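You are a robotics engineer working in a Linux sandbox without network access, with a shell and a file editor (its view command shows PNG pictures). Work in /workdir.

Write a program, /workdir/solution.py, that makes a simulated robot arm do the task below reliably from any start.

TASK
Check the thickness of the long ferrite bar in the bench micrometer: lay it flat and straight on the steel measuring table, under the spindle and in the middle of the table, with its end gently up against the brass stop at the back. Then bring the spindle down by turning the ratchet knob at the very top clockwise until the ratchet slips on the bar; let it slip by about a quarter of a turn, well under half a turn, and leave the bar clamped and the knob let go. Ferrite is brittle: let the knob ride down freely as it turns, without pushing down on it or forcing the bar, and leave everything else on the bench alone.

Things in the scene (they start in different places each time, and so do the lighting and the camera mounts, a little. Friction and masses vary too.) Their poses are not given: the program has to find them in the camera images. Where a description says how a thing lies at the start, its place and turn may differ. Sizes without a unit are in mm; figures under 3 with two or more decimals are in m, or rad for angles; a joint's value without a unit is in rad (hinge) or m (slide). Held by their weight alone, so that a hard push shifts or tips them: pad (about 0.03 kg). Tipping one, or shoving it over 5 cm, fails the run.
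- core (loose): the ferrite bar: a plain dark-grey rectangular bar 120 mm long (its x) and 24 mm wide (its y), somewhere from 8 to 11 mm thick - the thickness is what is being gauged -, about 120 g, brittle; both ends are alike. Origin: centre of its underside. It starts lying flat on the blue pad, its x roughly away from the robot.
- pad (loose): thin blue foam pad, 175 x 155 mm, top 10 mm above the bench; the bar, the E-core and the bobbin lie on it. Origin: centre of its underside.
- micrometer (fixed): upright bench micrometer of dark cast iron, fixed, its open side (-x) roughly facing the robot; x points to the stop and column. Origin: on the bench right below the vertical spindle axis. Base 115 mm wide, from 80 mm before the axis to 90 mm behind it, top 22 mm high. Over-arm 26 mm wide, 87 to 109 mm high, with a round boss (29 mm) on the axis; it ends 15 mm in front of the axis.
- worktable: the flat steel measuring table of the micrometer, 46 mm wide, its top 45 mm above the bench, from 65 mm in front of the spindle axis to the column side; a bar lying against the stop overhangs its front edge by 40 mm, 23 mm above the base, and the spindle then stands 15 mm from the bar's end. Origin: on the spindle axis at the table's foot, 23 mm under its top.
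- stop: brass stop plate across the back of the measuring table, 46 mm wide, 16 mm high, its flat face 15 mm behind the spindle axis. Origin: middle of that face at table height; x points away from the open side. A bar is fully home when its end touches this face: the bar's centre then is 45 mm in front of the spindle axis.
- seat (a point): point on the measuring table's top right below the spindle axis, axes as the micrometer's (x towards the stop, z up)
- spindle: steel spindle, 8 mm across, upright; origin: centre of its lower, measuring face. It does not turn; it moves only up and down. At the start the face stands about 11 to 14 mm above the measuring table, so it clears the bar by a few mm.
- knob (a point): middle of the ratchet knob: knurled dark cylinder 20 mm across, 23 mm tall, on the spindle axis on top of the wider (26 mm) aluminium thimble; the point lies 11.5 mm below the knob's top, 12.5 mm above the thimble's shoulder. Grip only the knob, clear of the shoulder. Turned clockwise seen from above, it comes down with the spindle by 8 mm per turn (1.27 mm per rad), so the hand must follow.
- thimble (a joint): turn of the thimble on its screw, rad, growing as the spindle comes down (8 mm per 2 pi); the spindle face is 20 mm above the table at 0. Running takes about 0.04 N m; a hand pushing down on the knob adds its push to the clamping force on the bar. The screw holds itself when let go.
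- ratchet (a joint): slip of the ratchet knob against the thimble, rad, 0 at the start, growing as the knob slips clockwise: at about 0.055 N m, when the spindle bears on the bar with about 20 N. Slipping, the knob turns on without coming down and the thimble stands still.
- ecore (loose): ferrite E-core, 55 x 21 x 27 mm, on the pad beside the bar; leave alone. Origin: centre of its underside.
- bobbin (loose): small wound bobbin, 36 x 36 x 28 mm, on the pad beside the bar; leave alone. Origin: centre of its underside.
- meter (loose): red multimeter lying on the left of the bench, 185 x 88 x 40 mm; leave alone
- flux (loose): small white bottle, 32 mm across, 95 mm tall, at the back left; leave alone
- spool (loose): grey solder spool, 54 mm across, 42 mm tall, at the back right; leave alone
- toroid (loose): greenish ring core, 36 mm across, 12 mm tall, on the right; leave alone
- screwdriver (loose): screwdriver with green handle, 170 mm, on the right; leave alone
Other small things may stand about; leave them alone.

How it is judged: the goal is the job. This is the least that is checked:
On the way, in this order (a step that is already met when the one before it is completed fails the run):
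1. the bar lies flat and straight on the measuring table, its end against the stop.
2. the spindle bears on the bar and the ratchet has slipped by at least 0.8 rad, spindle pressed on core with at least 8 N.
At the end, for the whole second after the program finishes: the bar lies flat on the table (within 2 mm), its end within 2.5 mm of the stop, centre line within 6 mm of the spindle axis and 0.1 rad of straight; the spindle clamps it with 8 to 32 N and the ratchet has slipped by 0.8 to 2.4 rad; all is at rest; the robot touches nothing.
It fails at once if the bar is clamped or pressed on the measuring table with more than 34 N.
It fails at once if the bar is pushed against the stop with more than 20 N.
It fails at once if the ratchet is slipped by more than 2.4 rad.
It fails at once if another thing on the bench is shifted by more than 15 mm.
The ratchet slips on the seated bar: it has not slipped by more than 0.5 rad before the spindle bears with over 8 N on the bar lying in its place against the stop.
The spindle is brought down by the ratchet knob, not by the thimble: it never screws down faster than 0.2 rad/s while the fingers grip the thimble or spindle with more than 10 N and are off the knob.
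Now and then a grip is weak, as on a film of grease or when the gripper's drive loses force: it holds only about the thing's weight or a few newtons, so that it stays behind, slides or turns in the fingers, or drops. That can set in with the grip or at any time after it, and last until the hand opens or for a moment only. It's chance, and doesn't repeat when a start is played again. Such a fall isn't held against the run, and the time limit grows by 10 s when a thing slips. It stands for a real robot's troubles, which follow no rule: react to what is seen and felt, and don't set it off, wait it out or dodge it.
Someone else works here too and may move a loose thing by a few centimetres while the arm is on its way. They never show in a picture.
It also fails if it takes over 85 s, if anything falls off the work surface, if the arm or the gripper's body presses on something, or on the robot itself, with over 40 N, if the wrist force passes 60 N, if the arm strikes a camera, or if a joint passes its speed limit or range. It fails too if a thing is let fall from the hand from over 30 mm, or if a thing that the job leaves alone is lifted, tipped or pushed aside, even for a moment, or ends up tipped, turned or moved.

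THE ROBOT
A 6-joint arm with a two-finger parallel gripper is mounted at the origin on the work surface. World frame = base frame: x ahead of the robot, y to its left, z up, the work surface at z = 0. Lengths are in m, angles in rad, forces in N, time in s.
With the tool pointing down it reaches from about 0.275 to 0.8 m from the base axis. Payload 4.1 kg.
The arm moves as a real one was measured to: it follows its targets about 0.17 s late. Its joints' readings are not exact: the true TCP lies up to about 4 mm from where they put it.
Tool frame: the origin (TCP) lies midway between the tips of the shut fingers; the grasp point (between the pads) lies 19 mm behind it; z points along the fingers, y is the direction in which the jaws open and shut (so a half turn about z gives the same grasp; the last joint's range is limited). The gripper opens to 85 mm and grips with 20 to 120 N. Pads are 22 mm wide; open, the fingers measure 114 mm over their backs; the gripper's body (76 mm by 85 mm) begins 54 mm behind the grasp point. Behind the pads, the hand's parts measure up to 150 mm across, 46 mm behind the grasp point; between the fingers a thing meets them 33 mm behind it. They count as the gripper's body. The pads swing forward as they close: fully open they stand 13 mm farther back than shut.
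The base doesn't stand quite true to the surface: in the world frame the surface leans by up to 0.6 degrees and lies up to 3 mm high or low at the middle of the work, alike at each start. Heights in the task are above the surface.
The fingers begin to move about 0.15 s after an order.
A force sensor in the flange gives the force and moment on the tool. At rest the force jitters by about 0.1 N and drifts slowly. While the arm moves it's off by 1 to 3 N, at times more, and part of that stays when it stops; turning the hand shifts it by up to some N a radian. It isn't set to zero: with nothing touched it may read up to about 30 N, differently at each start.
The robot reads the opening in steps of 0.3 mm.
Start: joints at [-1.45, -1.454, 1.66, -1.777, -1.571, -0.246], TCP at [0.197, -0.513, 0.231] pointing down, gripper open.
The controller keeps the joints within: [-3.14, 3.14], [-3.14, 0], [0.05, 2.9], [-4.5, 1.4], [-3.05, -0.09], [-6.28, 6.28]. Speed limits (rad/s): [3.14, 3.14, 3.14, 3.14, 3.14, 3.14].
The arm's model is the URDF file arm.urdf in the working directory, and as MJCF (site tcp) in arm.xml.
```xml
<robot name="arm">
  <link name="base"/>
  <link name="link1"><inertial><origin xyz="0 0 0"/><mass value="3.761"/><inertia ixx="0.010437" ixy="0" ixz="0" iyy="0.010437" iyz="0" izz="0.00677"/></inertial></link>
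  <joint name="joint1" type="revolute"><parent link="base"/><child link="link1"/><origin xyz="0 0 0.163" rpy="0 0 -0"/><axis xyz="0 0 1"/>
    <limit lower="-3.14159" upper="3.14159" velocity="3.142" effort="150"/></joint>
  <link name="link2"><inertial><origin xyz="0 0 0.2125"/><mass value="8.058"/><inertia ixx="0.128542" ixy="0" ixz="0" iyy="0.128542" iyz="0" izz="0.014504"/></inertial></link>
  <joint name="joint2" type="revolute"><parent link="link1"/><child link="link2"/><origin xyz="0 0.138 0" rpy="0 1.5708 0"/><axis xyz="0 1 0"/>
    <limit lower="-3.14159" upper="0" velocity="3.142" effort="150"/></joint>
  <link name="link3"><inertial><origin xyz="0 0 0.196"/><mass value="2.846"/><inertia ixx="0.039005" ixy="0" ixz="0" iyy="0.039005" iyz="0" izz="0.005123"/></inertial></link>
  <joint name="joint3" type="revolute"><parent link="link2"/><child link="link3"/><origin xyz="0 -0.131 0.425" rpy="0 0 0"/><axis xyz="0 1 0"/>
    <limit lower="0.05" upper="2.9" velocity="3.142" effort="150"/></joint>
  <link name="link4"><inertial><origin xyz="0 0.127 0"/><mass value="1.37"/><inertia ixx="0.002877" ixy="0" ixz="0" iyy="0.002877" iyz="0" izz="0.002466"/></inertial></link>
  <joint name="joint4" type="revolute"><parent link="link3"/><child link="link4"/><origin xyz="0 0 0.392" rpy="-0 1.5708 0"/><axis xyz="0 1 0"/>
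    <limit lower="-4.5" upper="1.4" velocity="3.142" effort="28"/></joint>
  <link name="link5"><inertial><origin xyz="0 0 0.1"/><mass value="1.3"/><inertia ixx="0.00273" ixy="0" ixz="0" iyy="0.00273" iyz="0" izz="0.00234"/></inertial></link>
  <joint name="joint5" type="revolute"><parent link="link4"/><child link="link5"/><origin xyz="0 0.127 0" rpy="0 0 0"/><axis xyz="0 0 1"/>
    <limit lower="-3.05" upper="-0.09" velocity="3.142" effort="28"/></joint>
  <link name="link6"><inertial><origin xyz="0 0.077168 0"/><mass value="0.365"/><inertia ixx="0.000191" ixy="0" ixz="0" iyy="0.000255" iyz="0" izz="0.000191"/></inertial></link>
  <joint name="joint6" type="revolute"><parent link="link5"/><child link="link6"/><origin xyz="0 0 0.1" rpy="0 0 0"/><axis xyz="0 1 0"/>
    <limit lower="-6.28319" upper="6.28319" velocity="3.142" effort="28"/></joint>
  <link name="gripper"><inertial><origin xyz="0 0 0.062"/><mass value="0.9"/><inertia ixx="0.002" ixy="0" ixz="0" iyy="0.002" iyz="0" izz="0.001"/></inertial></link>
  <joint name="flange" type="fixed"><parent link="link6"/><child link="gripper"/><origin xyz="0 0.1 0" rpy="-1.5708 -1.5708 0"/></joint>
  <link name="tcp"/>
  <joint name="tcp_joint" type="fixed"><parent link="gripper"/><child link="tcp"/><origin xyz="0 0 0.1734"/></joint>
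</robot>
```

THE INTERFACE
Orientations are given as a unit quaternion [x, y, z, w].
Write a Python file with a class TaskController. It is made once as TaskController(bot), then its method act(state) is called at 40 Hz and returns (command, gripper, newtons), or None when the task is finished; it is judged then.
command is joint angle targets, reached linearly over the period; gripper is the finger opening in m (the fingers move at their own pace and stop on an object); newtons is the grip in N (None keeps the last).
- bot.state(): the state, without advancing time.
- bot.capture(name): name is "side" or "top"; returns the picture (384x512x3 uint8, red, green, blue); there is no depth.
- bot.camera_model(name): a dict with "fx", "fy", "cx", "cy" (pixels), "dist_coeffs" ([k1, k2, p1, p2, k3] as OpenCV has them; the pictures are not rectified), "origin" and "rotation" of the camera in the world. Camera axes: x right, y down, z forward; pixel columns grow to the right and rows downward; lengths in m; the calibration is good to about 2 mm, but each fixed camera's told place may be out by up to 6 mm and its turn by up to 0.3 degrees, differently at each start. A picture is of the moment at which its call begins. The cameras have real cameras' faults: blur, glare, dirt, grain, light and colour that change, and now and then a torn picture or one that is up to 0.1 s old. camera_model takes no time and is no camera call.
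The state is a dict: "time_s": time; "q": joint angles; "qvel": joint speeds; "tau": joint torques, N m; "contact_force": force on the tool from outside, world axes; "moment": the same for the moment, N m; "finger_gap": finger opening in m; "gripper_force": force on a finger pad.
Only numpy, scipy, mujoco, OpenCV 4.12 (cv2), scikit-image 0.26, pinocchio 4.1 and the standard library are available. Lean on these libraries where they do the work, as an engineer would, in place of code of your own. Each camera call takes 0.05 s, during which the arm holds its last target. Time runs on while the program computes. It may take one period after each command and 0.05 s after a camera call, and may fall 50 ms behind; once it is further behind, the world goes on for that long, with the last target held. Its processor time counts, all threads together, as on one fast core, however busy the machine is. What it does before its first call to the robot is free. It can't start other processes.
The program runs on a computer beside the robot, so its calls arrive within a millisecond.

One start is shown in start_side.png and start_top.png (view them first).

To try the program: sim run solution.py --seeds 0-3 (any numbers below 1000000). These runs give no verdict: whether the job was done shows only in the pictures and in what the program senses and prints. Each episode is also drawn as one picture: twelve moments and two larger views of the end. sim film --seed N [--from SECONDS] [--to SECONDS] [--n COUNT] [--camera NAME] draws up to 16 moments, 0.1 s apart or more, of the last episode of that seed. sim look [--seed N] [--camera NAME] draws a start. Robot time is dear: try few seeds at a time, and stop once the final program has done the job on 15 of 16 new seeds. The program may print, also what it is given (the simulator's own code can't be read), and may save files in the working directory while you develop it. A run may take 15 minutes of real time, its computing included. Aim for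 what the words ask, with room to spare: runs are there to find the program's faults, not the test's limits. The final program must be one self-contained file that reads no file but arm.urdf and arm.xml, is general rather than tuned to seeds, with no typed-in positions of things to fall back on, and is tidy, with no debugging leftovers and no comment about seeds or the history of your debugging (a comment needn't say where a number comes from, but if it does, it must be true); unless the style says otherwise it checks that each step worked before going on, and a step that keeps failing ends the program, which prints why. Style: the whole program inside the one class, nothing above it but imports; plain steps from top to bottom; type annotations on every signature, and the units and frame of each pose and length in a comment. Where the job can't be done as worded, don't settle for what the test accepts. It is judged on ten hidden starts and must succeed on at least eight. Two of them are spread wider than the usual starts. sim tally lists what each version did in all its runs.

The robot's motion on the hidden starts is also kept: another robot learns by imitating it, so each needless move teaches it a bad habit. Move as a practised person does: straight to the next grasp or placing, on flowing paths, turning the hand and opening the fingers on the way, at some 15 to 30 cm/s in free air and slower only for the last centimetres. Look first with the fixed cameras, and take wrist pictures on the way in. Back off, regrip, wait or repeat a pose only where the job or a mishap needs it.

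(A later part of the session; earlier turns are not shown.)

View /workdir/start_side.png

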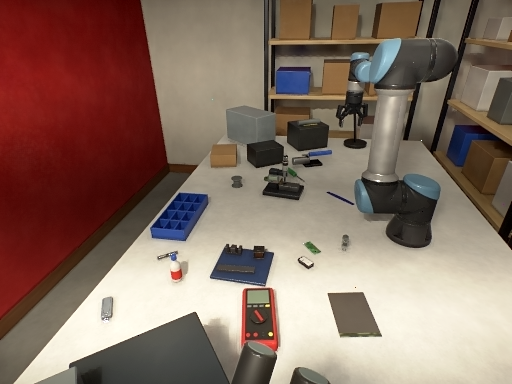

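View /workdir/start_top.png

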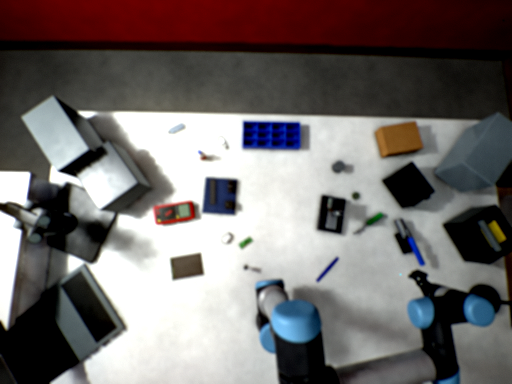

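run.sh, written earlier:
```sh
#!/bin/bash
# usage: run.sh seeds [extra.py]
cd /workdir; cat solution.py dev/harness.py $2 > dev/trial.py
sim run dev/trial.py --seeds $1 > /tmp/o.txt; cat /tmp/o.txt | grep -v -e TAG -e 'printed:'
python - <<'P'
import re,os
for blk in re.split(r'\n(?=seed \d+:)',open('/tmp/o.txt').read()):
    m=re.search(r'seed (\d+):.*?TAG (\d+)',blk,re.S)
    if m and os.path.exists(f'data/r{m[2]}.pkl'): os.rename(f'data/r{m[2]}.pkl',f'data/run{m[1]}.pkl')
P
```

```bash
cd /workdir && wc solution.py && sed -n 1,420p solution.py
```

```bash
cd /workdir && sed -n 420,900p solution.py
```

```bash
cd /workdir && cat dev/trial.py dev/run.sh dev/mk.py dev/ed.py dev/summ.py; sim tally
```

```text
  892  6180 51199 solution.py
from collections import deque
from collections.abc import Callable, Generator
from typing import Any

import cv2
import mujoco
import numpy as np
from scipy.interpolate import BPoly, make_interp_spline
from scipy.spatial.transform import Rotation


class TaskController:
    """Lays the ferrite bar in the bench micrometer and clamps it with the ratchet knob.

    Units are m, rad, N and s. A pose is [x, y, z, yaw, pitch] in the world frame; pitch lifts the x axis.
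    A thing's pose is that of its origin. The hand's pose is that of the TCP: at pitch 0 the fingers
    point down, and the jaws close along the pose's y. A box is [x0, x1, y0, y1, z0, z1].
    The steps are generators, and each yield lets one control period pass.
    """

    class Mishap(Exception):
        """A step did not work; the text says why."""

    PERIOD = 0.025  # s
    TRIES = 5  # attempts at a step before the program gives up

    # Boxes (m), each in its thing's own frame, listed from back to front as the side camera sees them.
    PAD = np.array([-87.5, 87.5, -77.5, 77.5, 0, 10]) / 1000
    BAR = np.array([-60, 60, -12, 12, 0, 9.5]) / 1000
    BASE = np.array([-80, 90, -57.5, 57.5, 0, 22]) / 1000
    TABLE = np.array([-65, 21, -23, 23, 22, 45]) / 1000
    FRAME = np.array([  # the micrometer as it looks: its rounded edges make it a little smaller
        [-78, 88, -55.5, 55.5, 1.8, 20.2],  # base
        [-78, 88, 53.5, 55.5, 18.2, 20.2],  # glint on the base's edge
        [33.7, 70.8, -15.8, 15.8, 21, 108.1],  # column
        [-63.6, 21.4, -23, 23, 21, 44],  # table
        [-63.6, 21.4, 21, 23, 42, 44],  # glint on the table's edge
        [-8, 8, -8, 8, 43.9, 44],  # anvil
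        [16, 23, -23, 23, 44, 60],  # stop
        [13, 33.7, -12.3, 12.3, 87.3, 108.1],  # over-arm
        [24.3, 71.8, 15.8, 30.6, 58.6, 90.7]]) / 1000  # display
    TOWER = np.array([  # its round parts, as boxes that face the camera
        [-3.6, 3.6, -3.6, 3.6, 56, 87],  # spindle
        [-13.1, 13.1, -13.1, 13.1, 87.3, 108],  # boss
        [-12.7, 12.7, -12.7, 12.7, 108, 138.1],  # sleeve
        [-12.7, 12.7, -12.7, 12.7, 138.1, 152.3],  # thimble
        [-9, 9, -9, 9, 152.3, 178.9]]) / 1000  # knob
    HAND = np.array([  # in the frame of the hand's pose, as it looks when holding the bar
        [-7.7, 11.7, -17, -12, 4.2, 38],  # far finger
        [-7.7, 11.7, -35, -12, 38, 54],  # far link
        [-7.7, 11.7, 12, 17, 4.2, 38],  # near finger
        [-7.7, 11.7, 12, 35, 38, 54],  # near link
        [-10.4, 14.4, -47, 47, 54, 80]]) / 1000  # knuckles
    HELD_BAR = np.array([  # the bar as it looks, in halves because the hand may shade one
        [0, 59, -11, 11, 1.3, 9],
        [-59, 0, -11, 11, 1.3, 9]]) / 1000

    # Lengths (m) in the micrometer's frame.
    HOME_X = -0.045  # the bar's centre when its end is at the stop
    LANDING_X = -0.073  # the bar's centre as it is set down, its end short of the spindle
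    LINE_UP_X = -0.135  # the bar's centre when its end is just in front of the table
    KNOB_GRIP_Z = 0.163  # the TCP on the knob, the fingertips clear of the thimble's shoulder
    KNOB_WIDTH = 0.020
    LEAD = 0.008 / (2 * np.pi)  # m that the knob sinks per rad

    LEAN = 0.2  # rad of hand pitch, so that it holds the bar's middle and still clears the thimble
    GRASP_X = -0.007  # m along the bar from its centre to the TCP, if there is room for the fingers
    OPEN = 0.044  # m between the fingers on the way to the bar or the knob
    SAFE_Z = 0.225  # m, world: the fingertips pass over the micrometer
    LEVER = 0.273  # m from the point to which the moment refers down to the TCP
    WRIST_DRAG = 0.028  # N m that the last joint itself takes per rad/s
    GIVE = np.array([0.0009, 0.0009, 0.0003])  # m/s per N that the hand yields on the knob, world axes
    TURN_RATE = 1.0  # rad/s
    SLIP = np.pi / 2  # rad that the ratchet is to slip

    def __init__(self, bot: Any) -> None:
        cv2.setNumThreads(1)
        self.model = mujoco.MjModel.from_xml_path("arm.xml")
        self.data = mujoco.MjData(self.model)
        self.bot = bot
        self.cameras = {name: dict(bot.camera_model(name)) for name in ("side", "top")}
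        for camera in self.cameras.values():
            camera["origin"] = np.float32(camera["origin"])  # m, world
            camera["axes"] = np.float32(Rotation.from_quat(camera["rotation"]).as_matrix())

        self.forces: deque[np.ndarray] = deque(maxlen=40)  # N, world axes, the latest readings
        self.moments: deque[np.ndarray] = deque(maxlen=40)  # N m, likewise
        self.torques: list[float] = []  # N m on the knob, in each period of the present turn
        self.sense(bot.state())
        self.joints = np.array(self.state["q"], float)  # rad, as commanded
        self.target = self.hand.copy()  # the hand's commanded pose
        self.velocity = np.zeros(5)  # its change per s
        self.path: Any = None  # the hand's commanded pose as a spline over time, or None
        self.opening, self.grip = self.OPEN, 40.0  # m, N
        self.least_gap = 0.0  # m; while the bar is held, fingers closer than this mean that it has slipped
        self.last_held = np.zeros(5)  # the hand's pose when it last had the bar, or tried to take it

        self.first_look: dict[str, np.ndarray] = {}  # each camera's picture of the start
        self.pad, self.bar, self.micrometer = np.zeros((3, 5))  # poses
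        self.spot = np.zeros(5)  # the bar's pose at the start, where there is room round it
        self.side_score = 0.0  # how clearly the side camera showed it there
        self.side_bias = np.zeros(5)  # the bar's pose as the side camera alone sees it, less its best estimate
        self.sight = np.zeros(3)  # m, world: a point on the side camera's line of sight to the seat
        self.shift = np.zeros(3)  # m, world: how far the side camera's error displaces things there
        self.in_hand = np.zeros(3)  # m, the held bar's origin from the TCP: along the bar, across it, up
        self.tare = np.zeros(3)  # N, world axes: what the joint torques tell with nothing touched
        self.orbit = 0.0  # m per rad that the hand swings sideways to keep the knob as its pivot
        self.slipped = 0.0  # rad of ratchet slip so far
        self.steps = self.run()

    def act(self, state: dict) -> tuple[np.ndarray, float, float] | None:
        self.sense(state)
        try:
            next(self.steps)
        except StopIteration:
            return None
        except self.Mishap as mishap:
            print(f"Giving up: {mishap}.")
            return None
        if self.path is not None:
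            due = min(self.now() + self.PERIOD, self.path.t[-1])
            self.target, self.velocity = self.path(due), self.path(due, 1)
            if due == self.path.t[-1]:
                self.path, self.velocity = None, np.zeros(5)
        return self.joints_for(self.target), self.opening, self.grip

    # ------------------------------------------------------------------ the job

    def run(self) -> Generator:
        yield from self.survey()
        for attempt in range(1, self.TRIES + 1):
            try:
                if attempt > 1:
                    yield from self.recover()
                if self.on_table():
                    yield from self.take_bar_on_table()
                else:
                    yield from self.pick_bar(first_try=attempt == 1)
                    yield from self.lay_bar()
                yield from self.push_bar_home()
                yield from self.grip_knob()
                self.check_bar_centred()
                break
            except self.Mishap as mishap:
                if attempt == self.TRIES:
                    raise
                print(f"Trying again: {mishap}.")
        yield from self.clamp_bar()
        yield from self.withdraw()

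    def survey(self) -> Generator:
        """Find the pad, the bar on it and the micrometer."""
        for _ in range(self.TRIES):
            self.first_look = {name: self.photograph(name, 4) for name in self.cameras}
            light = {name: np.log(self.grey(picture) + 30) for name, picture in self.first_look.items()}
            not_blue = {name: light[name] - 3 * self.blueness(picture) for name, picture in self.first_look.items()}
            places = self.grid(np.array([0.55, 0, 0, 0, 0]), 0.48, 0.016, 0.9, 0.18)
            reach = np.hypot(places[:, 0], places[:, 1])
            places = places[(reach > 0.38) & (reach < 0.82) & (places[:, 0] > 0.33)]
            self.pad = self.find_plates(not_blue, places, self.PAD, 1)[0]
            places = places[np.linalg.norm(places[:, :2] - self.pad[:2], axis=1) > 0.13]
            if self.find_bar_on_pad(self.first_look, self.pad * [1, 1, 1, 0, 1], 0.075, 1.5):
                self.spot = self.bar.copy()
                for guess in self.find_plates(light, places, self.BASE, 3):
                    if (yield from self.measure_micrometer(guess)):
                        return
            yield from self.wait(0.3)
        raise self.Mishap("the bar and the micrometer can't be found")

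    def pick_bar(self, first_try: bool) -> Generator:
        """Go to the bar, feel for what it lies on, and grip it."""
        self.approach_bar()
        yield from self.until_near(self.bar, 0.1)
        if first_try and self.bar_has_moved():
            print("The bar seems to have been moved; looking again.")
            if not (yield from self.find_bar_below_hand(self.bar)):
                raise self.Mishap("the bar has gone from its place")
            self.approach_bar()
        while self.path is not None and self.state["gripper_force"] < 0.5 and self.jolt()[2] < 4:
            yield from self.tick()
        touched, aslant = self.path is not None, abs(self.bar[4]) > 0.03
        self.halt([0, 0, 0.0029])  # the pads swing 0.002 m forward as they close
        if self.hand[2] > self.bar[2] + 0.007 or not (touched or aslant):
            raise self.Mishap("the fingers did not come down beside the bar")
        yield from self.close_on_bar()
        if aslant or not 0 <= self.in_hand[0] <= 0.025:
            raise self.Mishap("the bar has to be laid down where it can be gripped better")

    def approach_bar(self) -> None:
        """Start down to the bar: high while the micrometer is on the way, warily if the bar has strayed."""
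        strayed = abs(self.local(self.spot, self.bar[:3])[1]) > 0.012 or abs(self.bar[2] - self.spot[2]) > 0.003
        self.in_hand = np.array([-(self.free_grasp_x() if strayed else self.GRASP_X), 0, -0.0022])
        self.opening, self.last_held = self.OPEN, self.grasp_pose(0)
        way = np.linspace(self.target[:2], self.bar[:2])
        in_the_way = np.linalg.norm(way - self.micrometer[:2], axis=1).min() < 0.17
        height = self.target[2] - self.bar[2]  # m
        above = [self.grasp_pose(height)] * (3 if in_the_way or strayed else 1) + [self.grasp_pose(min(height, 0.1))]
        slow, creep = (0.045, 0.016) if strayed else (0.017, 0.012)  # m, m/s
        self.follow(above + [self.grasp_pose(-0.011)], 0.3, slow, creep)

    def close_on_bar(self) -> Generator:
        """Grip the bar across its width, a second time if the grip does not build up."""
        for _ in range(2):
            self.opening, self.grip = 0.0, 60.0
            deadline = self.now() + 0.9
            while self.state["gripper_force"] < 40 and self.now() < deadline:
                yield from self.tick()
            if not 0.020 < self.state["finger_gap"] < 0.027:
                raise self.Mishap("the fingers did not close on the bar's width")
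            if self.state["gripper_force"] >= 40:
                self.least_gap = 0.0208
                return
            yield from self.let_go()
        raise self.Mishap("the grip on the bar stays weak")

    def lay_bar(self) -> Generator:
        """Carry the bar round to the micrometer's open side, line it up, and set it down on the table."""
        self.micrometer[2] = self.target[2] + self.in_hand[2] - self.bar[2]  # the bench's height as felt
        line_up = self.line_up_x()
        lifted = self.target + [0, 0, 0.07 - self.bar[2], 0, 0]
        self.follow([lifted, lifted] + self.way_round(lifted) + [self.carry_pose(line_up, 0.02)], 0.25)
        yield from self.arrive(0.006)

        views = [(self.bot.state(), self.bot.capture("side")) for _ in range(3)]
        self.follow([self.carry_pose(line_up + 0.045, 0.014)], 0.06)
        pitch = yield from self.measure_held_bar(views)

        over = self.carry_pose(self.LANDING_X, 0.01)
        self.follow([over, over, self.carry_pose(self.LANDING_X, -0.008)], 0.08, 0.0125, 0.007)
        while self.path is not None and self.jolt()[2] < (1.5 if self.hand[2] < over[2] - 0.003 else 4):
            yield from self.tick()
        if self.path is None:
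            raise self.Mishap("the bar did not meet the table")
        self.halt([0, 0, 0.0006])
        self.in_hand[2] += min(pitch + 0.01, 0) * self.BAR[1]  # a drooping bar lands on its tip
        table = self.hand[2] + self.in_hand[2]  # m, world
        if table > self.micrometer[2] + self.TABLE[5] + 0.008:
            raise self.Mishap("the bar met something above the table")
        self.place_micrometer(table)

    def push_bar_home(self) -> Generator:
        """Slide the bar along the table's middle until its end touches the stop, and let it go."""
        x = self.local(self.micrometer, self.target[:3])[0] + self.in_hand[0]  # m, the bar's centre
        start = self.carry_pose(min(x + 0.008, self.HOME_X - 0.006), 0.0006)
        self.follow([start, start, self.carry_pose(self.HOME_X + 0.008, 0.0006)], 0.014, 0.012, 0.005)
        forward = self.attitude(self.micrometer)[:, 0]
        yield from self.wait(0.3)
        while self.path is not None and self.side_jolt() @ forward > -1.2:
            yield from self.tick()
        felt_stop = self.path is not None
        self.halt(-0.0002 * forward)
        short = self.HOME_X - self.in_hand[0] - self.local(self.micrometer, self.hand[:3])[0]  # m
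        if felt_stop and short > 0.007:
            raise self.Mishap("the bar was blocked short of the stop")
        self.bar = self.at(self.micrometer, self.HOME_X, 0, self.TABLE[5])
        if not felt_stop:
            raise self.Mishap("the stop was not felt")
        yield from self.let_go()

    def take_bar_on_table(self) -> Generator:
        """Grip the bar again where it lies on the table, whose height has been felt."""
        x, y, _ = self.local(self.micrometer, self.bar[:3])
        self.in_hand = np.array([-self.GRASP_X, 0, -0.0022])
        grasp = self.carry_pose(x, 0.0005, y)
        above = grasp + [0, 0, max(self.target[2] - grasp[2], 0), 0, 0]
        above[:2] -= 0.25 * (above[2] - grasp[2]) * self.attitude(self.micrometer)[:2, 0]
        self.follow([above, above, above, grasp], 0.15, 0.004, 0.02)
        yield from self.arrive(0.0007)
        yield from self.close_on_bar()

    def grip_knob(self) -> Generator:
        """Slip the open fingers round the knob from the front, and close them."""
        knob = self.at(self.micrometer, 0, 0, self.KNOB_GRIP_Z)
        raised = self.at(knob, -0.075, 0, 0.005) + [0, 0, 0, 0, self.LEAN]
        self.follow([raised, raised, self.at(knob, -0.03, 0, 0.005), knob], 0.18)
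        yield from self.arrive(0.002)
        yield from self.close_on_knob()

    def close_on_knob(self) -> Generator:
        """Close the fingers slowly while the hand gives way, so that it centres itself on the knob."""
        self.opening, self.grip = self.KNOB_WIDTH + 0.012, 20.0
        yield from self.wait(0.25)
        self.tare = self.tare + np.clip(self.steady_force(), -1, 1)
        self.opening -= 0.003
        deadline = self.now() + 2.5
        while self.now() < deadline:
            self.opening = max(self.opening - 0.018 * self.PERIOD, 0.0)
            force = self.steady_force()
            self.target[:3] += self.PERIOD * self.GIVE * force
            yield from self.tick()
            if self.opening < self.KNOB_WIDTH - 0.007 and np.linalg.norm(force) < 1.2:
                break
        self.opening = 0.0
        if abs(self.state["finger_gap"] - self.KNOB_WIDTH) > 0.003:
            raise self.Mishap("the fingers did not close on the knob")

    def check_bar_centred(self) -> None:
        """The gripped knob tells where the spindle axis truly is; the bar must lie under it."""
        aside = self.local(self.micrometer, self.hand[:3])[1]  # m
        self.micrometer = self.at(self.micrometer, 0, aside, 0)
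        if abs(self.local(self.bar, self.micrometer[:3])[1]) > 0.004:
            raise self.Mishap("the bar lies off the spindle axis")

    def clamp_bar(self) -> Generator:
        """Screw the spindle down on the bar and let the ratchet slip, gripping anew if that breaks off."""
        start = self.target.copy()
        for tries_left in reversed(range(self.TRIES)):
            try:
                yield from self.screw_down()
                yield from self.slip_ratchet()
                return
            except self.Mishap as mishap:
                if self.slipped > 0.75 * self.SLIP:
                    return
                if not tries_left:
                    raise
                print(f"Gripping the knob anew: {mishap}.")
                yield from self.let_go()
                self.follow([start], 0.3)
                yield from self.arrive(0.001)
                yield from self.wait(0.3)
                yield from self.close_on_knob()

    def screw_down(self) -> Generator:
        """Turn the knob and sink with it, until it stops sinking and holds the hand back."""
        self.torques, self.orbit = [], 0.0
        yaw, rate, lifts = self.hand[3], 0.0, []  # rad, rad/s, N
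        while not lifts or lifts[-1] - min(lifts[-24:]) < 1.8:
            rate = min(rate + 4 * self.PERIOD, self.TURN_RATE)
            lifts.append((yield from self.turn_knob(rate, sinking=True)))
            if self.knob_torque(20) < 0.022:
                raise self.Mishap("the fingers slide on the knob")
            if yaw - self.hand[3] > 5:
                raise self.Mishap("the spindle does not come to bear")
        if yaw - self.hand[3] > 0.7:  # the spindle still had a way to go, so nothing has slipped before
            self.slipped = 0.0
        self.slipped += 0.2  # rad; the ratchet has been slipping while the force built up

    def slip_ratchet(self) -> Generator:
        """Turn on without sinking, counting the slip as long as the ratchet's torque is felt."""
        self.torques = []
        before, yaw = self.slipped, self.hand[3]  # rad
        while before + yaw - self.target[3] < self.SLIP:
            yield from self.turn_knob(self.TURN_RATE, sinking=False)
            if self.knob_torque(12) < 0.042:
                raise self.Mishap("the ratchet's torque is not felt")
            self.slipped = before + max(yaw - self.hand[3] - 0.15, 0)
        yield from self.wait(0.15)

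    def turn_knob(self, rate: float, sinking: bool) -> Generator:
        """Turn clockwise at `rate` (rad/s) for one period, yielding to the knob; returns its upward push (N)."""
        if self.joints[5] > self.model.jnt_range[5, 1] - 0.08:
            raise self.Mishap("the wrist is at the end of its range")
        force, jaws = self.steady_force(), self.attitude(self.target)[:, 1]
        self.orbit += 0.0011 * force @ jaws * rate * self.PERIOD
        velocity = self.GIVE * force + self.orbit * rate * jaws  # m/s, world axes
        if sinking:
            velocity[2] = 0.2 * velocity[2] - self.LEAD * rate
        self.target += self.PERIOD * np.r_[velocity, -rate, 0]
        yield from self.tick()
        if self.state["gripper_force"] < 8:
            raise self.Mishap("the grip on the knob is weak")
        self.torques.append(self.state["tau"][5] - self.WRIST_DRAG * self.state["qvel"][5])
        return force[2]

    def withdraw(self) -> Generator:
        """Let the knob go and lift the hand clear of it."""
        yield from self.let_go()
        self.follow([self.target + [0, 0, 0.045, 0, 0]], 0.15)
        yield from self.arrive(0.002)

    def let_go(self) -> Generator:
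        self.least_gap, self.opening = 0.0, self.OPEN
        deadline = self.now() + 1.5
        while self.state["finger_gap"] < 0.036:
            if self.now() > deadline:
                raise self.Mishap("the fingers do not open")
            yield from self.tick()

    def recover(self) -> Generator:
        """After a mishap, end up with an open, empty hand and the bar's pose known."""
        self.least_gap = 0.0
        self.follow([self.target + 0.08 * self.velocity], 0.1)
        yield from self.wait(0.3)
        if 0.005 < self.state["finger_gap"] < 0.028 and not self.on_table():
            yield from self.put_bar_back()
        yield from self.let_go()
        if self.on_table():
            return
        near = self.last_held * [1, 1, 0, 1, 0]
        if np.linalg.norm(near[:2] - self.spot[:2]) < 0.05 and (yield from self.find_bar_below_hand(near)):
            return
        raised = np.r_[self.target[:2], self.SAFE_Z, self.target[3:]]
        aside = np.r_[Rotation.from_euler("z", -0.55).apply(near[:3])[:2], self.SAFE_Z, near[3], self.LEAN]
        self.follow([raised, raised, raised, aside], 0.3)
        yield from self.arrive(0.01)
        if not self.find_dropped_bar(near):
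            raise self.Mishap("the bar is not to be seen")

    def put_bar_back(self) -> Generator:
        """Take a badly held bar back to its spot on the pad and lay it flat there."""
        self.least_gap, self.bar = 0.004, self.spot.copy()
        x, y, z = self.local(self.micrometer, self.target[:3])
        over_table = x > -0.1 and abs(y) < 0.02 and z > self.TABLE[5] - 0.005
        clear = self.target + np.r_[-0.035 * over_table * self.attitude(self.micrometer)[:, 0], 0, 0]
        raised, above = np.r_[clear[:2], max(clear[2], 0.075), clear[3:]], self.grasp_pose(0.07)
        way = [clear, clear, raised, raised]
        if np.hypot(x, y) < np.linalg.norm(self.target[:2] - above[:2]):
            way += self.way_round(above)[::-1]
        self.follow(way + [above, above, above, self.grasp_pose(-0.006)], 0.2, 0.04, 0.016)
        yield from self.wait(0.3)
        while self.path is not None and self.forces[-1][2] - np.median(self.forces, 0)[2] < 6:
            yield from self.tick()
        self.halt([0, 0, 0])
        rolled = self.state["finger_gap"] < 0.0208
        yield from self.let_go()
        if rolled:  # it may stand on its narrow side: a finger tips it towards the pad's free edge
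            high = self.grasp_pose(0.016)
            outward = np.sign(self.local(self.spot, self.pad[:3])[1]) * -self.attitude(self.spot)[:, 1]
            self.follow([high, high, high, high + np.r_[0.028 * outward, 0, 0]], 0.04)
```

```text
            self.follow([high, high, high, high + np.r_[0.028 * outward, 0, 0]], 0.04)
            yield from self.arrive(0.002)

    def on_table(self) -> bool:
        """Whether the bar is taken to lie on the measuring table."""
        return bool(self.bar[2] > self.micrometer[2] + self.TABLE[5] - 0.002)

    def grasp_pose(self, height: float) -> np.ndarray:
        """The hand's pose over the bar, the TCP `height` (m) above the middle of the bar's underside."""
        return np.r_[self.at(self.bar, -self.in_hand[0], 0, 0)[:2], self.bar[2] + height, self.bar[3], self.LEAN]

    def line_up_x(self) -> float:
        """Where the side camera sees the held bar clear of the micrometer (m, its frame), within the arm's reach."""
        eye = self.local(self.micrometer, self.cameras["side"]["origin"])
        clear = self.LINE_UP_X + 0.05 * min(eye[0], 0) / eye[2]
        return float(np.clip(0.34 - np.hypot(*self.micrometer[:2]), clear, -0.1))

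    def way_round(self, pose: np.ndarray) -> list[np.ndarray]:
        """Control poses from a pose to the line-up: a little back along the bar, then across in front."""
        x, y, _ = self.local(self.micrometer, pose[:3])
        backed = pose + np.r_[-0.05 * self.attitude(self.spot)[:, 0], 0, 0]
        beside = y * np.interp(x, [-0.15, 0.15], [0.3, 1.2])  # m; wider when coming from behind the micrometer
        in_front = self.carry_pose(self.line_up_x() - 0.02, 0.025, beside)
        in_front[0] = max(in_front[0], 0.31)  # m; keeps the arm from folding up
        return [backed, in_front]

    def carry_pose(self, x: float, height: float, y: float = 0.0) -> np.ndarray:
        """The hand's pose that puts the held bar at x, y (m, micrometer's frame), `height` (m) over the table."""
        pose = self.at(self.micrometer, *(np.array([x, y, self.TABLE[5] + height]) - self.in_hand))
        return pose + [0, 0, 0, 0, self.LEAN]

    # ------------------------------------------------------------------ finding things

    def find_plates(self, features: dict[str, np.ndarray], places: np.ndarray, box: np.ndarray,
                    count: int) -> list[np.ndarray]:
        """The likeliest poses of a flat box that is lower in a feature than the bench round it."""
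        def scores(poses: np.ndarray, span: float) -> np.ndarray:
            sides = sum(np.tanh(self.edge_steps(name, feature, poses, box, span)).mean(2)
                        for name, feature in features.items())
            return sides.mean(1) + sides.min(1)

        score, found = scores(places, 0.012), []
        for _ in range(count):
            best = places[score.argmax()]
            score[np.linalg.norm(places[:, :2] - best[:2], axis=1) < 0.1] = -np.inf
            near = self.grid(best, 0.016, 0.004, 0.15, 0.05)
            found.append(near[scores(near, 0.008).argmax()])
        return found

    def bar_scores(self, name: str, feature: np.ndarray, poses: np.ndarray) -> np.ndarray:
        """How well each pose outlines a bar that is lower in a feature than what lies round it."""
        sides = self.edge_steps(name, feature, poses, self.BAR, 0.007).mean(2)
        return sides[:, :2].min(1) + sides[:, :2].mean(1) + 0.7 * sides[:, 2:].mean(1)

    def find_bar_on_pad(self, pictures: dict[str, np.ndarray], near: np.ndarray, reach: float, turn: float) -> bool:
        """Look for the bar as a gap in the pad's blue, within `reach` (m) and `turn` (rad) of a pose."""
        blue = {name: self.blueness(picture) for name, picture in pictures.items()}
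        poses = self.grid(np.r_[near[:2], self.PAD[5], near[3], 0], reach, 0.005, turn, 0.1)
        if not self.locate_bar(blue, poses, max(0.06, 0.6 * self.side_score)):
            return False
        self.side_score = self.bar_scores("side", blue["side"], (self.bar + self.side_bias)[None])[0]
        return True

    def find_bar_below_hand(self, near: np.ndarray) -> Generator:
        """Hover over a pose on the pad and look for the bar with the side camera; returns whether it is there."""
        self.follow([np.r_[near[:2], self.PAD[5] + 0.08, near[3], self.LEAN]], 0.2)
        yield from self.arrive(0.015)
        return self.find_bar_on_pad({"side": self.photograph("side", 5)}, near, 0.06, 0.6)

    def find_dropped_bar(self, near: np.ndarray) -> bool:
        """Look round a pose for the bar, as something that has turned darker or less blue since the start."""
        pictures = {name: self.photograph(name, 4) for name in self.cameras}
        changes = {name: self.openness(pictures[name]) - self.openness(self.first_look[name]) for name in pictures}
        poses = self.resting(self.grid(near, 0.13, 0.005, 0.9, 0.1))
        return self.locate_bar(changes, poses, 0.7) or self.find_bar_on_pad(pictures, self.spot, 0.08, 0.9)

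    def locate_bar(self, features: dict[str, np.ndarray], poses: np.ndarray, least: float) -> bool:
        """Take the pose that scores best in the cameras together, if it scores at least `least`, and refine it."""
        bias = {"side": self.side_bias, "top": np.zeros(5)}
        score = sum(self.bar_scores(name, feature, poses + bias[name]) for name, feature in features.items())
        if score.max() < least:
            return False
        best, seen, weights = poses[score.argmax()], {}, []
        for name, feature in features.items():
            near = self.grid(best + bias[name], 0.02, 0.002, 0.12, 0.03)
            score = self.bar_scores(name, feature, near)
            seen[name] = near[score.argmax()]
            calibration = np.array([1, 2, 1, 1, 1] if name == "side" else [1, 1, 1, 1, 1]) * 0.004  # m
            weights.append(1 / (calibration ** 2 + (0.001 / max(score.max(), 0.01)) ** 2))
        if len(seen) == 1:
            self.bar = seen["side"] - self.side_bias
        else:
            self.bar = np.average(list(seen.values()), 0, weights)
            self.side_bias = (seen["side"] - self.bar) * [1, 1, 0, 0, 0]
        return True

    def bar_has_moved(self) -> bool:
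        """Glance at the bar with the side camera: does another pose now fit clearly better?"""
        blue = self.blueness(self.photograph("side", 1))
        expected = self.bar + self.side_bias
        here = self.bar_scores("side", blue, self.grid(expected, 0.005, 0.0025, 0.06, 0.06)).max()
        around = self.bar_scores("side", blue, self.grid(expected, 0.06, 0.006, 0.4, 0.1)).max()
        return bool(here < 0.85 * around)

    def free_grasp_x(self) -> float:
        """Where along the bar (m) the first top picture shows the most room for the fingers on both sides."""
        places = np.arange(-0.045, 0.046, 0.005)
        fingers = np.array([(x, y, 0.015) for x in (-0.014, 0, 0.012) for y in (-0.032, -0.024, 0.024, 0.032)])
        points = self.bar[:3] + (fingers + places[:, None, None] * [1, 0, 0]) @ self.attitude(self.bar).T
        pixels = np.float32(self.project("top", points))
        room = cv2.remap(self.openness(self.first_look["top"]), pixels, None, cv2.INTER_LINEAR)
        vacated = (np.abs(self.local(self.spot, points)[..., :2]) < [0.07, 0.024]).all(-1)
        room = np.minimum(np.where(vacated, np.inf, room), np.median(room))
        return float(places[np.argmax(room.min(1) - 10 * np.abs(places - self.GRASP_X))])

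    def measure_micrometer(self, guess: np.ndarray) -> Generator:
        """Fit the micrometer's shape to the side picture, starting from a pose; returns whether it fits."""
        eye = self.cameras["side"]["origin"]

        def outline(x_y_yaw: np.ndarray) -> np.ndarray:
            x, y, yaw = x_y_yaw
            facing = np.arctan2(eye[1] - y, eye[0] - x)
            return np.vstack([self.faces(self.FRAME, np.array([x, y, 0, yaw, 0])),
                              self.faces(self.TOWER, np.array([x, y, 0, facing, 0]))])

        picture, start = self.grey(self.first_look["side"]), guess[[0, 1, 3]]
        (x, y, yaw), explained = yield from self.fit(picture, np.ones_like(picture), outline, slice(None),
                                                     [start], start, np.array([0.02, 0.02, 0.25]), 9)
        self.micrometer = np.array([x, y, 0, yaw, 0])
        self.sight = np.array([x, y, self.TABLE[5]])
        return explained > 0.8

    def measure_held_bar(self, views: list[tuple[dict, np.ndarray]]) -> Generator:
        """Fit fingers and bar to side pictures: how the bar sits in the hand, and how the camera is out.

        The camera's error shifts the hand and the micrometer beside it alike, so it drops out.
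        Returns the bar's pitch (rad).
        """
        camera, backdrop = self.cameras["side"], self.grey(self.first_look["side"])

        def outline(unknown: np.ndarray) -> np.ndarray:
            """Unknown: the camera's shift right and down, the bar's slide and extra thickness (m), its pitch."""
            seen = hand + np.r_[camera["axes"][:, :2] @ unknown[:2], 0, 0]
            bar = self.at(seen * [1, 1, 1, 1, 0], *(self.in_hand + [unknown[2], 0, 0])) + [0, 0, 0, 0, unknown[4]]
            bar = self.faces(self.HELD_BAR + [0, 0, 0, 0, 0, unknown[3]], bar)
            fingers = self.faces(self.HAND, seen)
            return np.vstack([fingers[:2], bar, fingers[2:]])

        starts = [np.array([0, down, slide, 0, 0])
                  for down in np.linspace(-0.012, 0.012, 7) for slide in np.linspace(-0.027, 0.027, 7)]
        spread, fits = np.array([0.006, 0.006, 0.015, 0.001, 0.1]), []
        for state, picture in views:
            hand = self.pose_at(state["q"])
            unknown, explained = yield from self.fit(self.grey(np.float32(picture)), backdrop, outline, slice(2, 5),
                                                     fits[-1:] or starts, np.zeros(5), spread, 3 if fits else 9)
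            if explained > 0.88:
                fits.append(unknown)
        if not fits:
            raise self.Mishap("the bar is not seen straight in the hand")
        right, down, slide, _, pitch = np.median(fits, 0)
        self.in_hand[0] += slide
        if not -0.003 < self.in_hand[0] < 0.035 or not -0.07 < pitch < 0.03:
            raise self.Mishap("the bar sits badly in the hand")
        self.shift = camera["axes"][:, :2] @ [right, down]
        self.place_micrometer(self.micrometer[2] + self.TABLE[5])
        return pitch

    def place_micrometer(self, table: float) -> None:
        """Put the seat where the side camera's line of sight to it meets the table's height (m, world)."""
        ray = self.sight - self.cameras["side"]["origin"]
        point = self.sight - self.shift
        self.micrometer[:3] = point + ray * (table - point[2]) / ray[2] - [0, 0, self.TABLE[5]]

    def resting(self, poses: np.ndarray) -> np.ndarray:
        """The bar's poses with the height and pitch at which it would rest on bench, pad or micrometer."""
        along = np.linspace(self.BAR[0], self.BAR[1], 12)
        line = poses[:, None, :3] + along[:, None] * self.attitude(poses * [1, 1, 1, 1, 0])[:, None, :, 0]
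        ground = np.zeros(line.shape[:2])
        for pose, box in ((self.pad, self.PAD), (self.micrometer, self.BASE), (self.micrometer, self.TABLE)):
            xy = self.local(pose, line)[..., :2]
            ground[((xy > box[[0, 2]]) & (xy < box[[1, 3]])).all(-1)] = box[5]
        slope = (ground[:, None, 6:] - ground[:, :6, None]) / (along[6:] - along[:6, None])
        height = (ground[:, :6, None] - slope * along[:6, None]).reshape(len(poses), -1)
        rows, highest = np.arange(len(poses)), height.argmax(1)
        pitch = np.arctan(slope.reshape(len(poses), -1)[rows, highest])
        return np.c_[poses[:, :2], height[rows, highest], poses[:, 3], pitch]

    # ------------------------------------------------------------------ seeing

    def photograph(self, name: str, count: int) -> np.ndarray:
        """Take pictures of a still scene; their median drops grain and torn frames."""
        frames = np.array([self.bot.capture(name) for _ in range(count)], np.float32)
        level = frames[:, ::8, ::8].mean((1, 2), keepdims=True) + 1
        frames = frames * (level.mean(0) / level)
        if count > 2:
            return (frames.sum(0) - frames.max(0) - frames.min(0)) / (count - 2)
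        return frames.mean(0)

    def project(self, name: str, points: np.ndarray) -> np.ndarray:
        """Pixels [column, row] of world points (m) in a camera."""
        camera = self.cameras[name]
        ray = (points.reshape(-1, 3) - camera["origin"]) @ camera["axes"]
        u, v = ray[:, 0] / ray[:, 2], ray[:, 1] / ray[:, 2]
        r2 = u * u + v * v
        k1, k2, p1, p2, k3 = map(float, camera["dist_coeffs"])
        gain = 1 + r2 * (k1 + r2 * (k2 + r2 * k3)) + 2 * (p1 * v + p2 * u)
        column = (u * gain + p2 * r2) * camera["fx"] + camera["cx"]
        row = (v * gain + p1 * r2) * camera["fy"] + camera["cy"]
        return np.stack([column, row], -1).reshape(*points.shape[:-1], 2)

    @staticmethod
    def grey(picture: np.ndarray) -> np.ndarray:
        """Slightly smoothed brightness of a picture."""
        return cv2.GaussianBlur(cv2.cvtColor(picture, cv2.COLOR_RGB2GRAY), (0, 0), 0.6)

    @staticmethod
    def blueness(picture: np.ndarray) -> np.ndarray:
        """Log ratio of blue to red and green, which shadows hardly change."""
        smooth = cv2.GaussianBlur(picture, (0, 0), 0.7) + 30
        return np.log(2 * smooth[..., 2] / (smooth[..., 0] + smooth[..., 1]))

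    def openness(self, picture: np.ndarray) -> np.ndarray:
        """High on the light bench and on the blue pad, low on the dark things that lie there."""
        return np.log(self.grey(picture) + 30) + 2 * self.blueness(picture)

    @staticmethod
    def grid(centre: np.ndarray, reach: float, step: float, turn: float, turn_step: float) -> np.ndarray:
        """World poses around a pose: within `reach` (m) of it and within `turn` (rad) of its yaw."""
        shifts = np.arange(-round(reach / step), round(reach / step) + 1) * step
        turns = np.arange(-round(turn / turn_step), round(turn / turn_step) + 1) * turn_step
        offsets = np.stack(np.meshgrid(shifts, shifts, 0.0, turns, 0.0), -1).reshape(-1, 5)
        return centre + offsets[np.hypot(offsets[:, 0], offsets[:, 1]) <= reach]

    def edge_steps(self, name: str, feature: np.ndarray, poses: np.ndarray, box: np.ndarray, span: float) -> np.ndarray:
        """Rise of a feature from `span` (m) inside to `span` outside the outline of a flat box.

        Gives, for each world pose, four samples on each of the box's sides: left, right, back, front.
        """
        middle, half = box.reshape(3, 2).mean(1), np.diff(box.reshape(3, 2))[:, 0] / 2
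        ray = poses[:, :3].mean(0) - self.cameras[name]["origin"]
        blur = half[2] * np.abs(ray[:2] / ray[2])  # m by which the box's height widens its outline
        along = np.linspace(-0.75, 0.75, 4)
        local = np.array([[[(a * half[0], s * (half[1] + blur[1] + d), 0) for a in along] for s in (1, -1)]
                          + [[(s * (half[0] + blur[0] + d), a * half[1] * 0.7, 0) for a in along] for s in (1, -1)]
                          for d in (span, -span)]).reshape(-1, 3) + middle
        axes = self.attitude(poses).astype(np.float32).reshape(-1, 3)
        points = (axes @ local.T.astype(np.float32)).reshape(-1, 3, len(local)).transpose(0, 2, 1)
        pixels = self.project(name, points + poses[:, None, :3].astype(np.float32))
        values = np.vstack([cv2.remap(feature, part, None, cv2.INTER_LINEAR, borderMode=cv2.BORDER_REPLICATE)
                            for part in np.array_split(pixels, len(pixels) // 30000 + 1)]).reshape(-1, 2, 4, 4)
        return values[:, 0] - values[:, 1]

    def faces(self, boxes: np.ndarray, pose: np.ndarray) -> np.ndarray:
        """Corner pixels of the three faces that each box of a thing turns to the side camera."""
        limits = boxes.reshape(-1, 3, 2)
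        near = (self.local(pose, self.cameras["side"]["origin"]) > limits.mean(2)).astype(int)
        ends = np.empty((len(boxes), 3, 4, 3), int)
        for axis in range(3):
            ends[:, axis] = np.roll([[0, 0, 0], [0, 1, 0], [0, 1, 1], [0, 0, 1]], axis, 1)
            ends[:, axis, :, axis] = near[:, axis, None]
        corners = limits[np.arange(len(boxes))[:, None, None, None], np.arange(3), ends]
        return self.project("side", corners @ self.attitude(pose).T + pose[:3])

    @staticmethod
    def paint(faces: np.ndarray, pixels: np.ndarray, blur: float) -> np.ndarray:
        """Share of each pixel (columns u, v, 1) that each face covers; the last row is the background's."""
        edges = np.roll(faces, -1, 2) - faces
        normals = edges[..., ::-1] * [-1, 1] / (np.linalg.norm(edges, axis=-1, keepdims=True) + 1e-9)
        inward = np.sign((normals[:, :, 0] * (faces[:, :, 2] - faces[:, :, 0])).sum(-1))
        normals *= inward[..., None, None] * 0.85 / blur
        lines = np.concatenate([normals, -(normals * faces).sum(-1, keepdims=True)], -1)
        inside = np.tanh(np.float32(lines.reshape(-1, 3)) @ pixels).reshape(*faces.shape[:3], -1)
        cover = np.maximum(inside[:, :, 0] + inside[:, :, 2], 0) * np.maximum(inside[:, :, 1] + inside[:, :, 3], 0) / 4
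        total = cover.sum(1)
        cover /= np.maximum(total, 1)[:, None]
        uncovered = np.cumprod(np.maximum(1 - total, 0)[::-1], 0)[::-1]
        cover[:-1] *= uncovered[1:, None]
        return np.vstack([cover.reshape(-1, pixels.shape[1]), uncovered[:1]])

    @staticmethod
    def patch(faces: np.ndarray, picture: np.ndarray, backdrop: np.ndarray) -> tuple[np.ndarray, ...]:
        """The pixels on and round some faces, their greys, and the backdrop there under patchy lights."""
        mask = np.zeros(picture.shape, np.uint8)
        for face in faces.reshape(-1, 4, 2):
            cv2.fillConvexPoly(mask, np.int32(face.round()), 1)
        v, u = np.nonzero(cv2.dilate(mask, cv2.getStructuringElement(cv2.MORPH_ELLIPSE, (9, 9))))
        across, down = (np.maximum(1 - np.abs(w - np.arange(w.min(), w.max() + 16, 16)[:, None]) / 16, 0)
                        for w in (u, v))
        lights = np.vstack([np.ones(len(u)), 0.3 * (across[:, None] * down).reshape(-1, len(u))])
        return np.float32([u, v, np.ones_like(u)]), picture[v, u], lights * backdrop[v, u] / backdrop[v, u].mean()

    @staticmethod
    def shade(cover: np.ndarray, lights: np.ndarray, weight: np.ndarray) -> tuple[np.ndarray, np.ndarray]:
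        """The layers that a painting is mixed from, and the matrix that finds a picture's best mix of them."""
        layers = np.vstack([cover[:-1], lights * cover[-1]])
        weighted = layers * weight
        return layers, np.linalg.inv(weighted @ layers.T + 0.01 * np.eye(len(layers))) @ weighted

    def fit(self, picture: np.ndarray, backdrop: np.ndarray, outline: Callable, watched: slice,
            starts: list[np.ndarray], expected: np.ndarray, spread: np.ndarray, rounds: int) -> Generator:
        """Match painted boxes to a grey side picture by robust Gauss-Newton, one round per control period.

        Each face gets the grey that suits it best; only pixels near the `watched` boxes count. The search
        begins at the best of `starts`. Returns the outline's parameters, held to `expected` within about
        `spread`, and the share of the picture's variance that they explain.
        """
        outlines, misfits = [outline(start) for start in starts], []
        pixels, seen, lights = self.patch(np.array([faces[watched] for faces in outlines]), picture, backdrop)
        for number, faces in enumerate(outlines):
            if number % 10 == 0:
                yield from self.tick()
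            layers, solver = self.shade(self.paint(faces, pixels, 1.0), lights, np.ones(len(seen)))
            misfits.append(np.abs(seen - solver @ seen @ layers).sum())
        value = np.r_[starts[np.argmin(misfits)], 1.1 if rounds > 3 else 0.65]  # the last is the blur, in pixels
        expected, spread = np.r_[expected, 0.7], np.r_[spread, 0.5]
        for number in range(rounds):
            faces = outline(value[:-1])
            if number % 3 == 0:
                pixels, seen, lights = self.patch(faces[watched], picture, backdrop)
                weight = np.ones(len(seen))
            cover = self.paint(faces, pixels, value[-1])
            for _ in range(2):
                layers, solver = self.shade(cover, lights, weight)
                greys = solver @ seen
                error = seen - greys @ layers
                noise = np.median(error ** 2) + 1
                weight = 1 / (1 + error ** 2 / (12 * noise))
            count, slopes = len(cover) - 1, []
            for nudged in value + np.diag(spread / 50):
                change = self.paint(outline(nudged[:-1]), pixels, nudged[-1]) - cover
                slopes.append(50 * (greys[:count] @ change[:-1] + greys[count:] @ lights * change[-1]))
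            slopes = slopes - slopes @ solver.T @ layers
            weighted = slopes * weight / (8 * noise)
            move = np.linalg.solve(weighted @ slopes.T + np.eye(len(value)),
                                   weighted @ error + (expected - value) / spread)
            value = value + 1.3 * spread * move / max(1, 2 * np.abs(move).max())
            value[-1] = np.clip(value[-1], 0.4, 2)
            yield from self.tick()
        return value[:-1], 1 - np.mean(error ** 2) / seen.var()

    # ------------------------------------------------------------------ feeling

    def sense(self, state: dict) -> None:
        self.state = state
        self.hand = self.pose_at(state["q"])  # the hand's measured pose
        self.forces.append(np.array(state["contact_force"]))
        self.moments.append(np.array(state["moment"]))

    def jolt(self) -> np.ndarray:
        """Sudden change of the force on the hand (N, world axes), free of the sensor's drift."""
        return self.forces[-1] - np.median(list(self.forces)[-12:][:7], 0)

    def side_jolt(self) -> np.ndarray:
        """Sudden change of the level force on the fingertips (N, world axes), from the quieter moment."""
        return np.cross([0, 0, 1 / self.LEVER], self.moments[-1] - np.median(list(self.moments)[-12:][:7], 0))

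    def steady_force(self) -> np.ndarray:
        """Force on the fingertips (N, world axes) from the joint torques.

        It holds only while the arm moves slowly, but unlike the wrist sensor it keeps its zero as the hand turns.
        """
        jacobian = self.jacobian(self.state["q"])[:3, :5]
        mujoco.mj_forward(self.model, self.data)
        load = self.data.qfrc_bias[:5] - self.state["tau"][:5]  # N m beyond what gravity takes
        return np.linalg.lstsq(jacobian.T, load, rcond=None)[0] - self.tare

    def knob_torque(self, count: int) -> float:
        """Mean torque (N m) on the knob over the last periods; infinite until there are enough of them."""
        return float(np.mean(self.torques[-count:])) if len(self.torques) >= count else np.inf

    # ------------------------------------------------------------------ moving

    def now(self) -> float:
        return self.bot.state()["time_s"]

    def tick(self) -> Generator:
        """Let one period pass, minding the held bar and anything in the hand's way."""
        yield
        if self.least_gap:
            self.last_held = self.hand
            if self.state["finger_gap"] < self.least_gap:
                raise self.Mishap("the bar slipped in the fingers")
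        if self.path is not None and self.now() > self.path.t[0] + 0.3:
            up = self.forces[-1][2] - np.median(self.forces, 0)[2]  # N
            sideways = np.linalg.norm((self.moments[-1] - np.median(self.moments, 0))[:2]) / self.LEVER  # N
            if up > 15 or sideways > 10:
                self.halt([0, 0, 0])
                raise self.Mishap("the hand bumped into something")

    def wait(self, seconds: float) -> Generator:
        end = self.now() + seconds
        while self.now() < end:
            yield from self.tick()

    def until_near(self, pose: np.ndarray, distance: float) -> Generator:
        """Go on until the TCP is within `distance` (m) of a pose, or the path ends."""
        while self.path is not None and np.linalg.norm(self.hand[:3] - pose[:3]) > distance:
            yield from self.tick()

    def arrive(self, distance: float) -> Generator:
        """Go on until the path has ended and the TCP is within `distance` (m) of its end."""
        while self.path is not None:
            yield from self.tick()
        deadline = self.now() + 1.5
        while np.linalg.norm(self.hand[:3] - self.target[:3]) > distance:
            if self.now() > deadline:
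                raise self.Mishap("the hand can't reach its place")
            yield from self.tick()

    def follow(self, poses: list[np.ndarray], speed: float, last: float = 0.0, creep: float = 0.0) -> None:
        """Start along the Bezier curve with these control poses, flowing on from the present motion.

        The hand goes at up to `speed` (m/s), and over the `last` stretch (m) at `creep` (m/s).
        """
        metric = np.array([1, 1, 1, 0.15, 0.15])  # a rad counts as 0.15 m
        points = np.array([self.target] + [self.target + 0.08 * self.velocity] * bool(self.velocity.any()) + poses)
        curve = BPoly(points[:, None], [0, 1])(np.sin(np.linspace(0, np.pi / 2, 300)))
        lengths = np.linalg.norm(np.diff(curve, axis=0) * metric, axis=1) + 1e-9
        gone = np.cumsum(lengths) - lengths / 2
        speeding_up = np.sqrt(np.sum((self.velocity * metric) ** 2) + 2 * 0.7 * gone)
        slowing_down = np.sqrt(creep ** 2 + 2 * 0.45 * np.maximum(lengths.sum() - last - gone, 0))
        speeds = np.minimum(np.maximum(speed, np.linalg.norm(self.velocity * metric) - 5 * gone),
                            np.minimum(speeding_up, slowing_down))
        self.path = make_interp_spline(self.now() + np.r_[0, np.cumsum(lengths / speeds)], curve, k=1)

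    def halt(self, offset: Any) -> None:
        """Leave the path and hold the hand at an offset (m, world) from where it is."""
        self.path, self.velocity = None, np.zeros(5)
        self.target = self.hand + np.r_[offset, 0, 0]

    @staticmethod
    def attitude(poses: np.ndarray) -> np.ndarray:
        """Rotation matrices of poses."""
        return Rotation.from_euler("ZY", poses[..., 3:] * [1, -1]).as_matrix()

    def at(self, pose: np.ndarray, x: float, y: float, z: float) -> np.ndarray:
        """A pose shifted by x, y, z (m) along its own axes."""
        return pose + np.r_[self.attitude(pose) @ [x, y, z], 0, 0]

    def local(self, pose: np.ndarray, points: np.ndarray) -> np.ndarray:
        """World points (m) in the frame of a pose."""
        return (points - pose[:3]) @ self.attitude(pose)

    def tool_frame(self, joints: np.ndarray) -> tuple[np.ndarray, np.ndarray]:
        """The TCP (m, world) and the axes of the hand's pose, whose z points away from the fingertips."""
        self.data.qpos[:] = joints
        mujoco.mj_kinematics(self.model, self.data)
        site = self.data.site("tcp")
        return site.xpos.copy(), site.xmat.reshape(3, 3) * [1, -1, -1]

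    def pose_at(self, joints: np.ndarray) -> np.ndarray:
        """The hand's pose at these joint angles; its yaw counts whole turns."""
        position, axes = self.tool_frame(joints)
        yaw = np.unwrap([joints[0] - joints[5], np.arctan2(axes[1, 0], axes[0, 0])])[1]
        return np.r_[position, yaw, np.arcsin(axes[2, 0])]

    def jacobian(self, joints: np.ndarray) -> np.ndarray:
        """The TCP's velocity and spin (world axes) per joint speed."""
        self.tool_frame(joints)
        mujoco.mj_comPos(self.model, self.data)
        jacobian = np.zeros((6, 6))
        mujoco.mj_jacSite(self.model, self.data, jacobian[:3], jacobian[3:], self.model.site("tcp").id)
        return jacobian

    def joints_for(self, pose: np.ndarray) -> np.ndarray:
        """Joint angles for a pose of the hand, by damped Newton steps from the last command."""
        wanted = self.attitude(pose)
        for _ in range(3):
            position, axes = self.tool_frame(self.joints)
            error = np.r_[pose[:3] - position, Rotation.from_matrix(wanted @ axes.T).as_rotvec()]
            jacobian = self.jacobian(self.joints)
            self.joints = self.joints + np.linalg.solve(jacobian.T @ jacobian + 1e-5 * np.eye(6), jacobian.T @ error)
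        return self.joints.copy()
```

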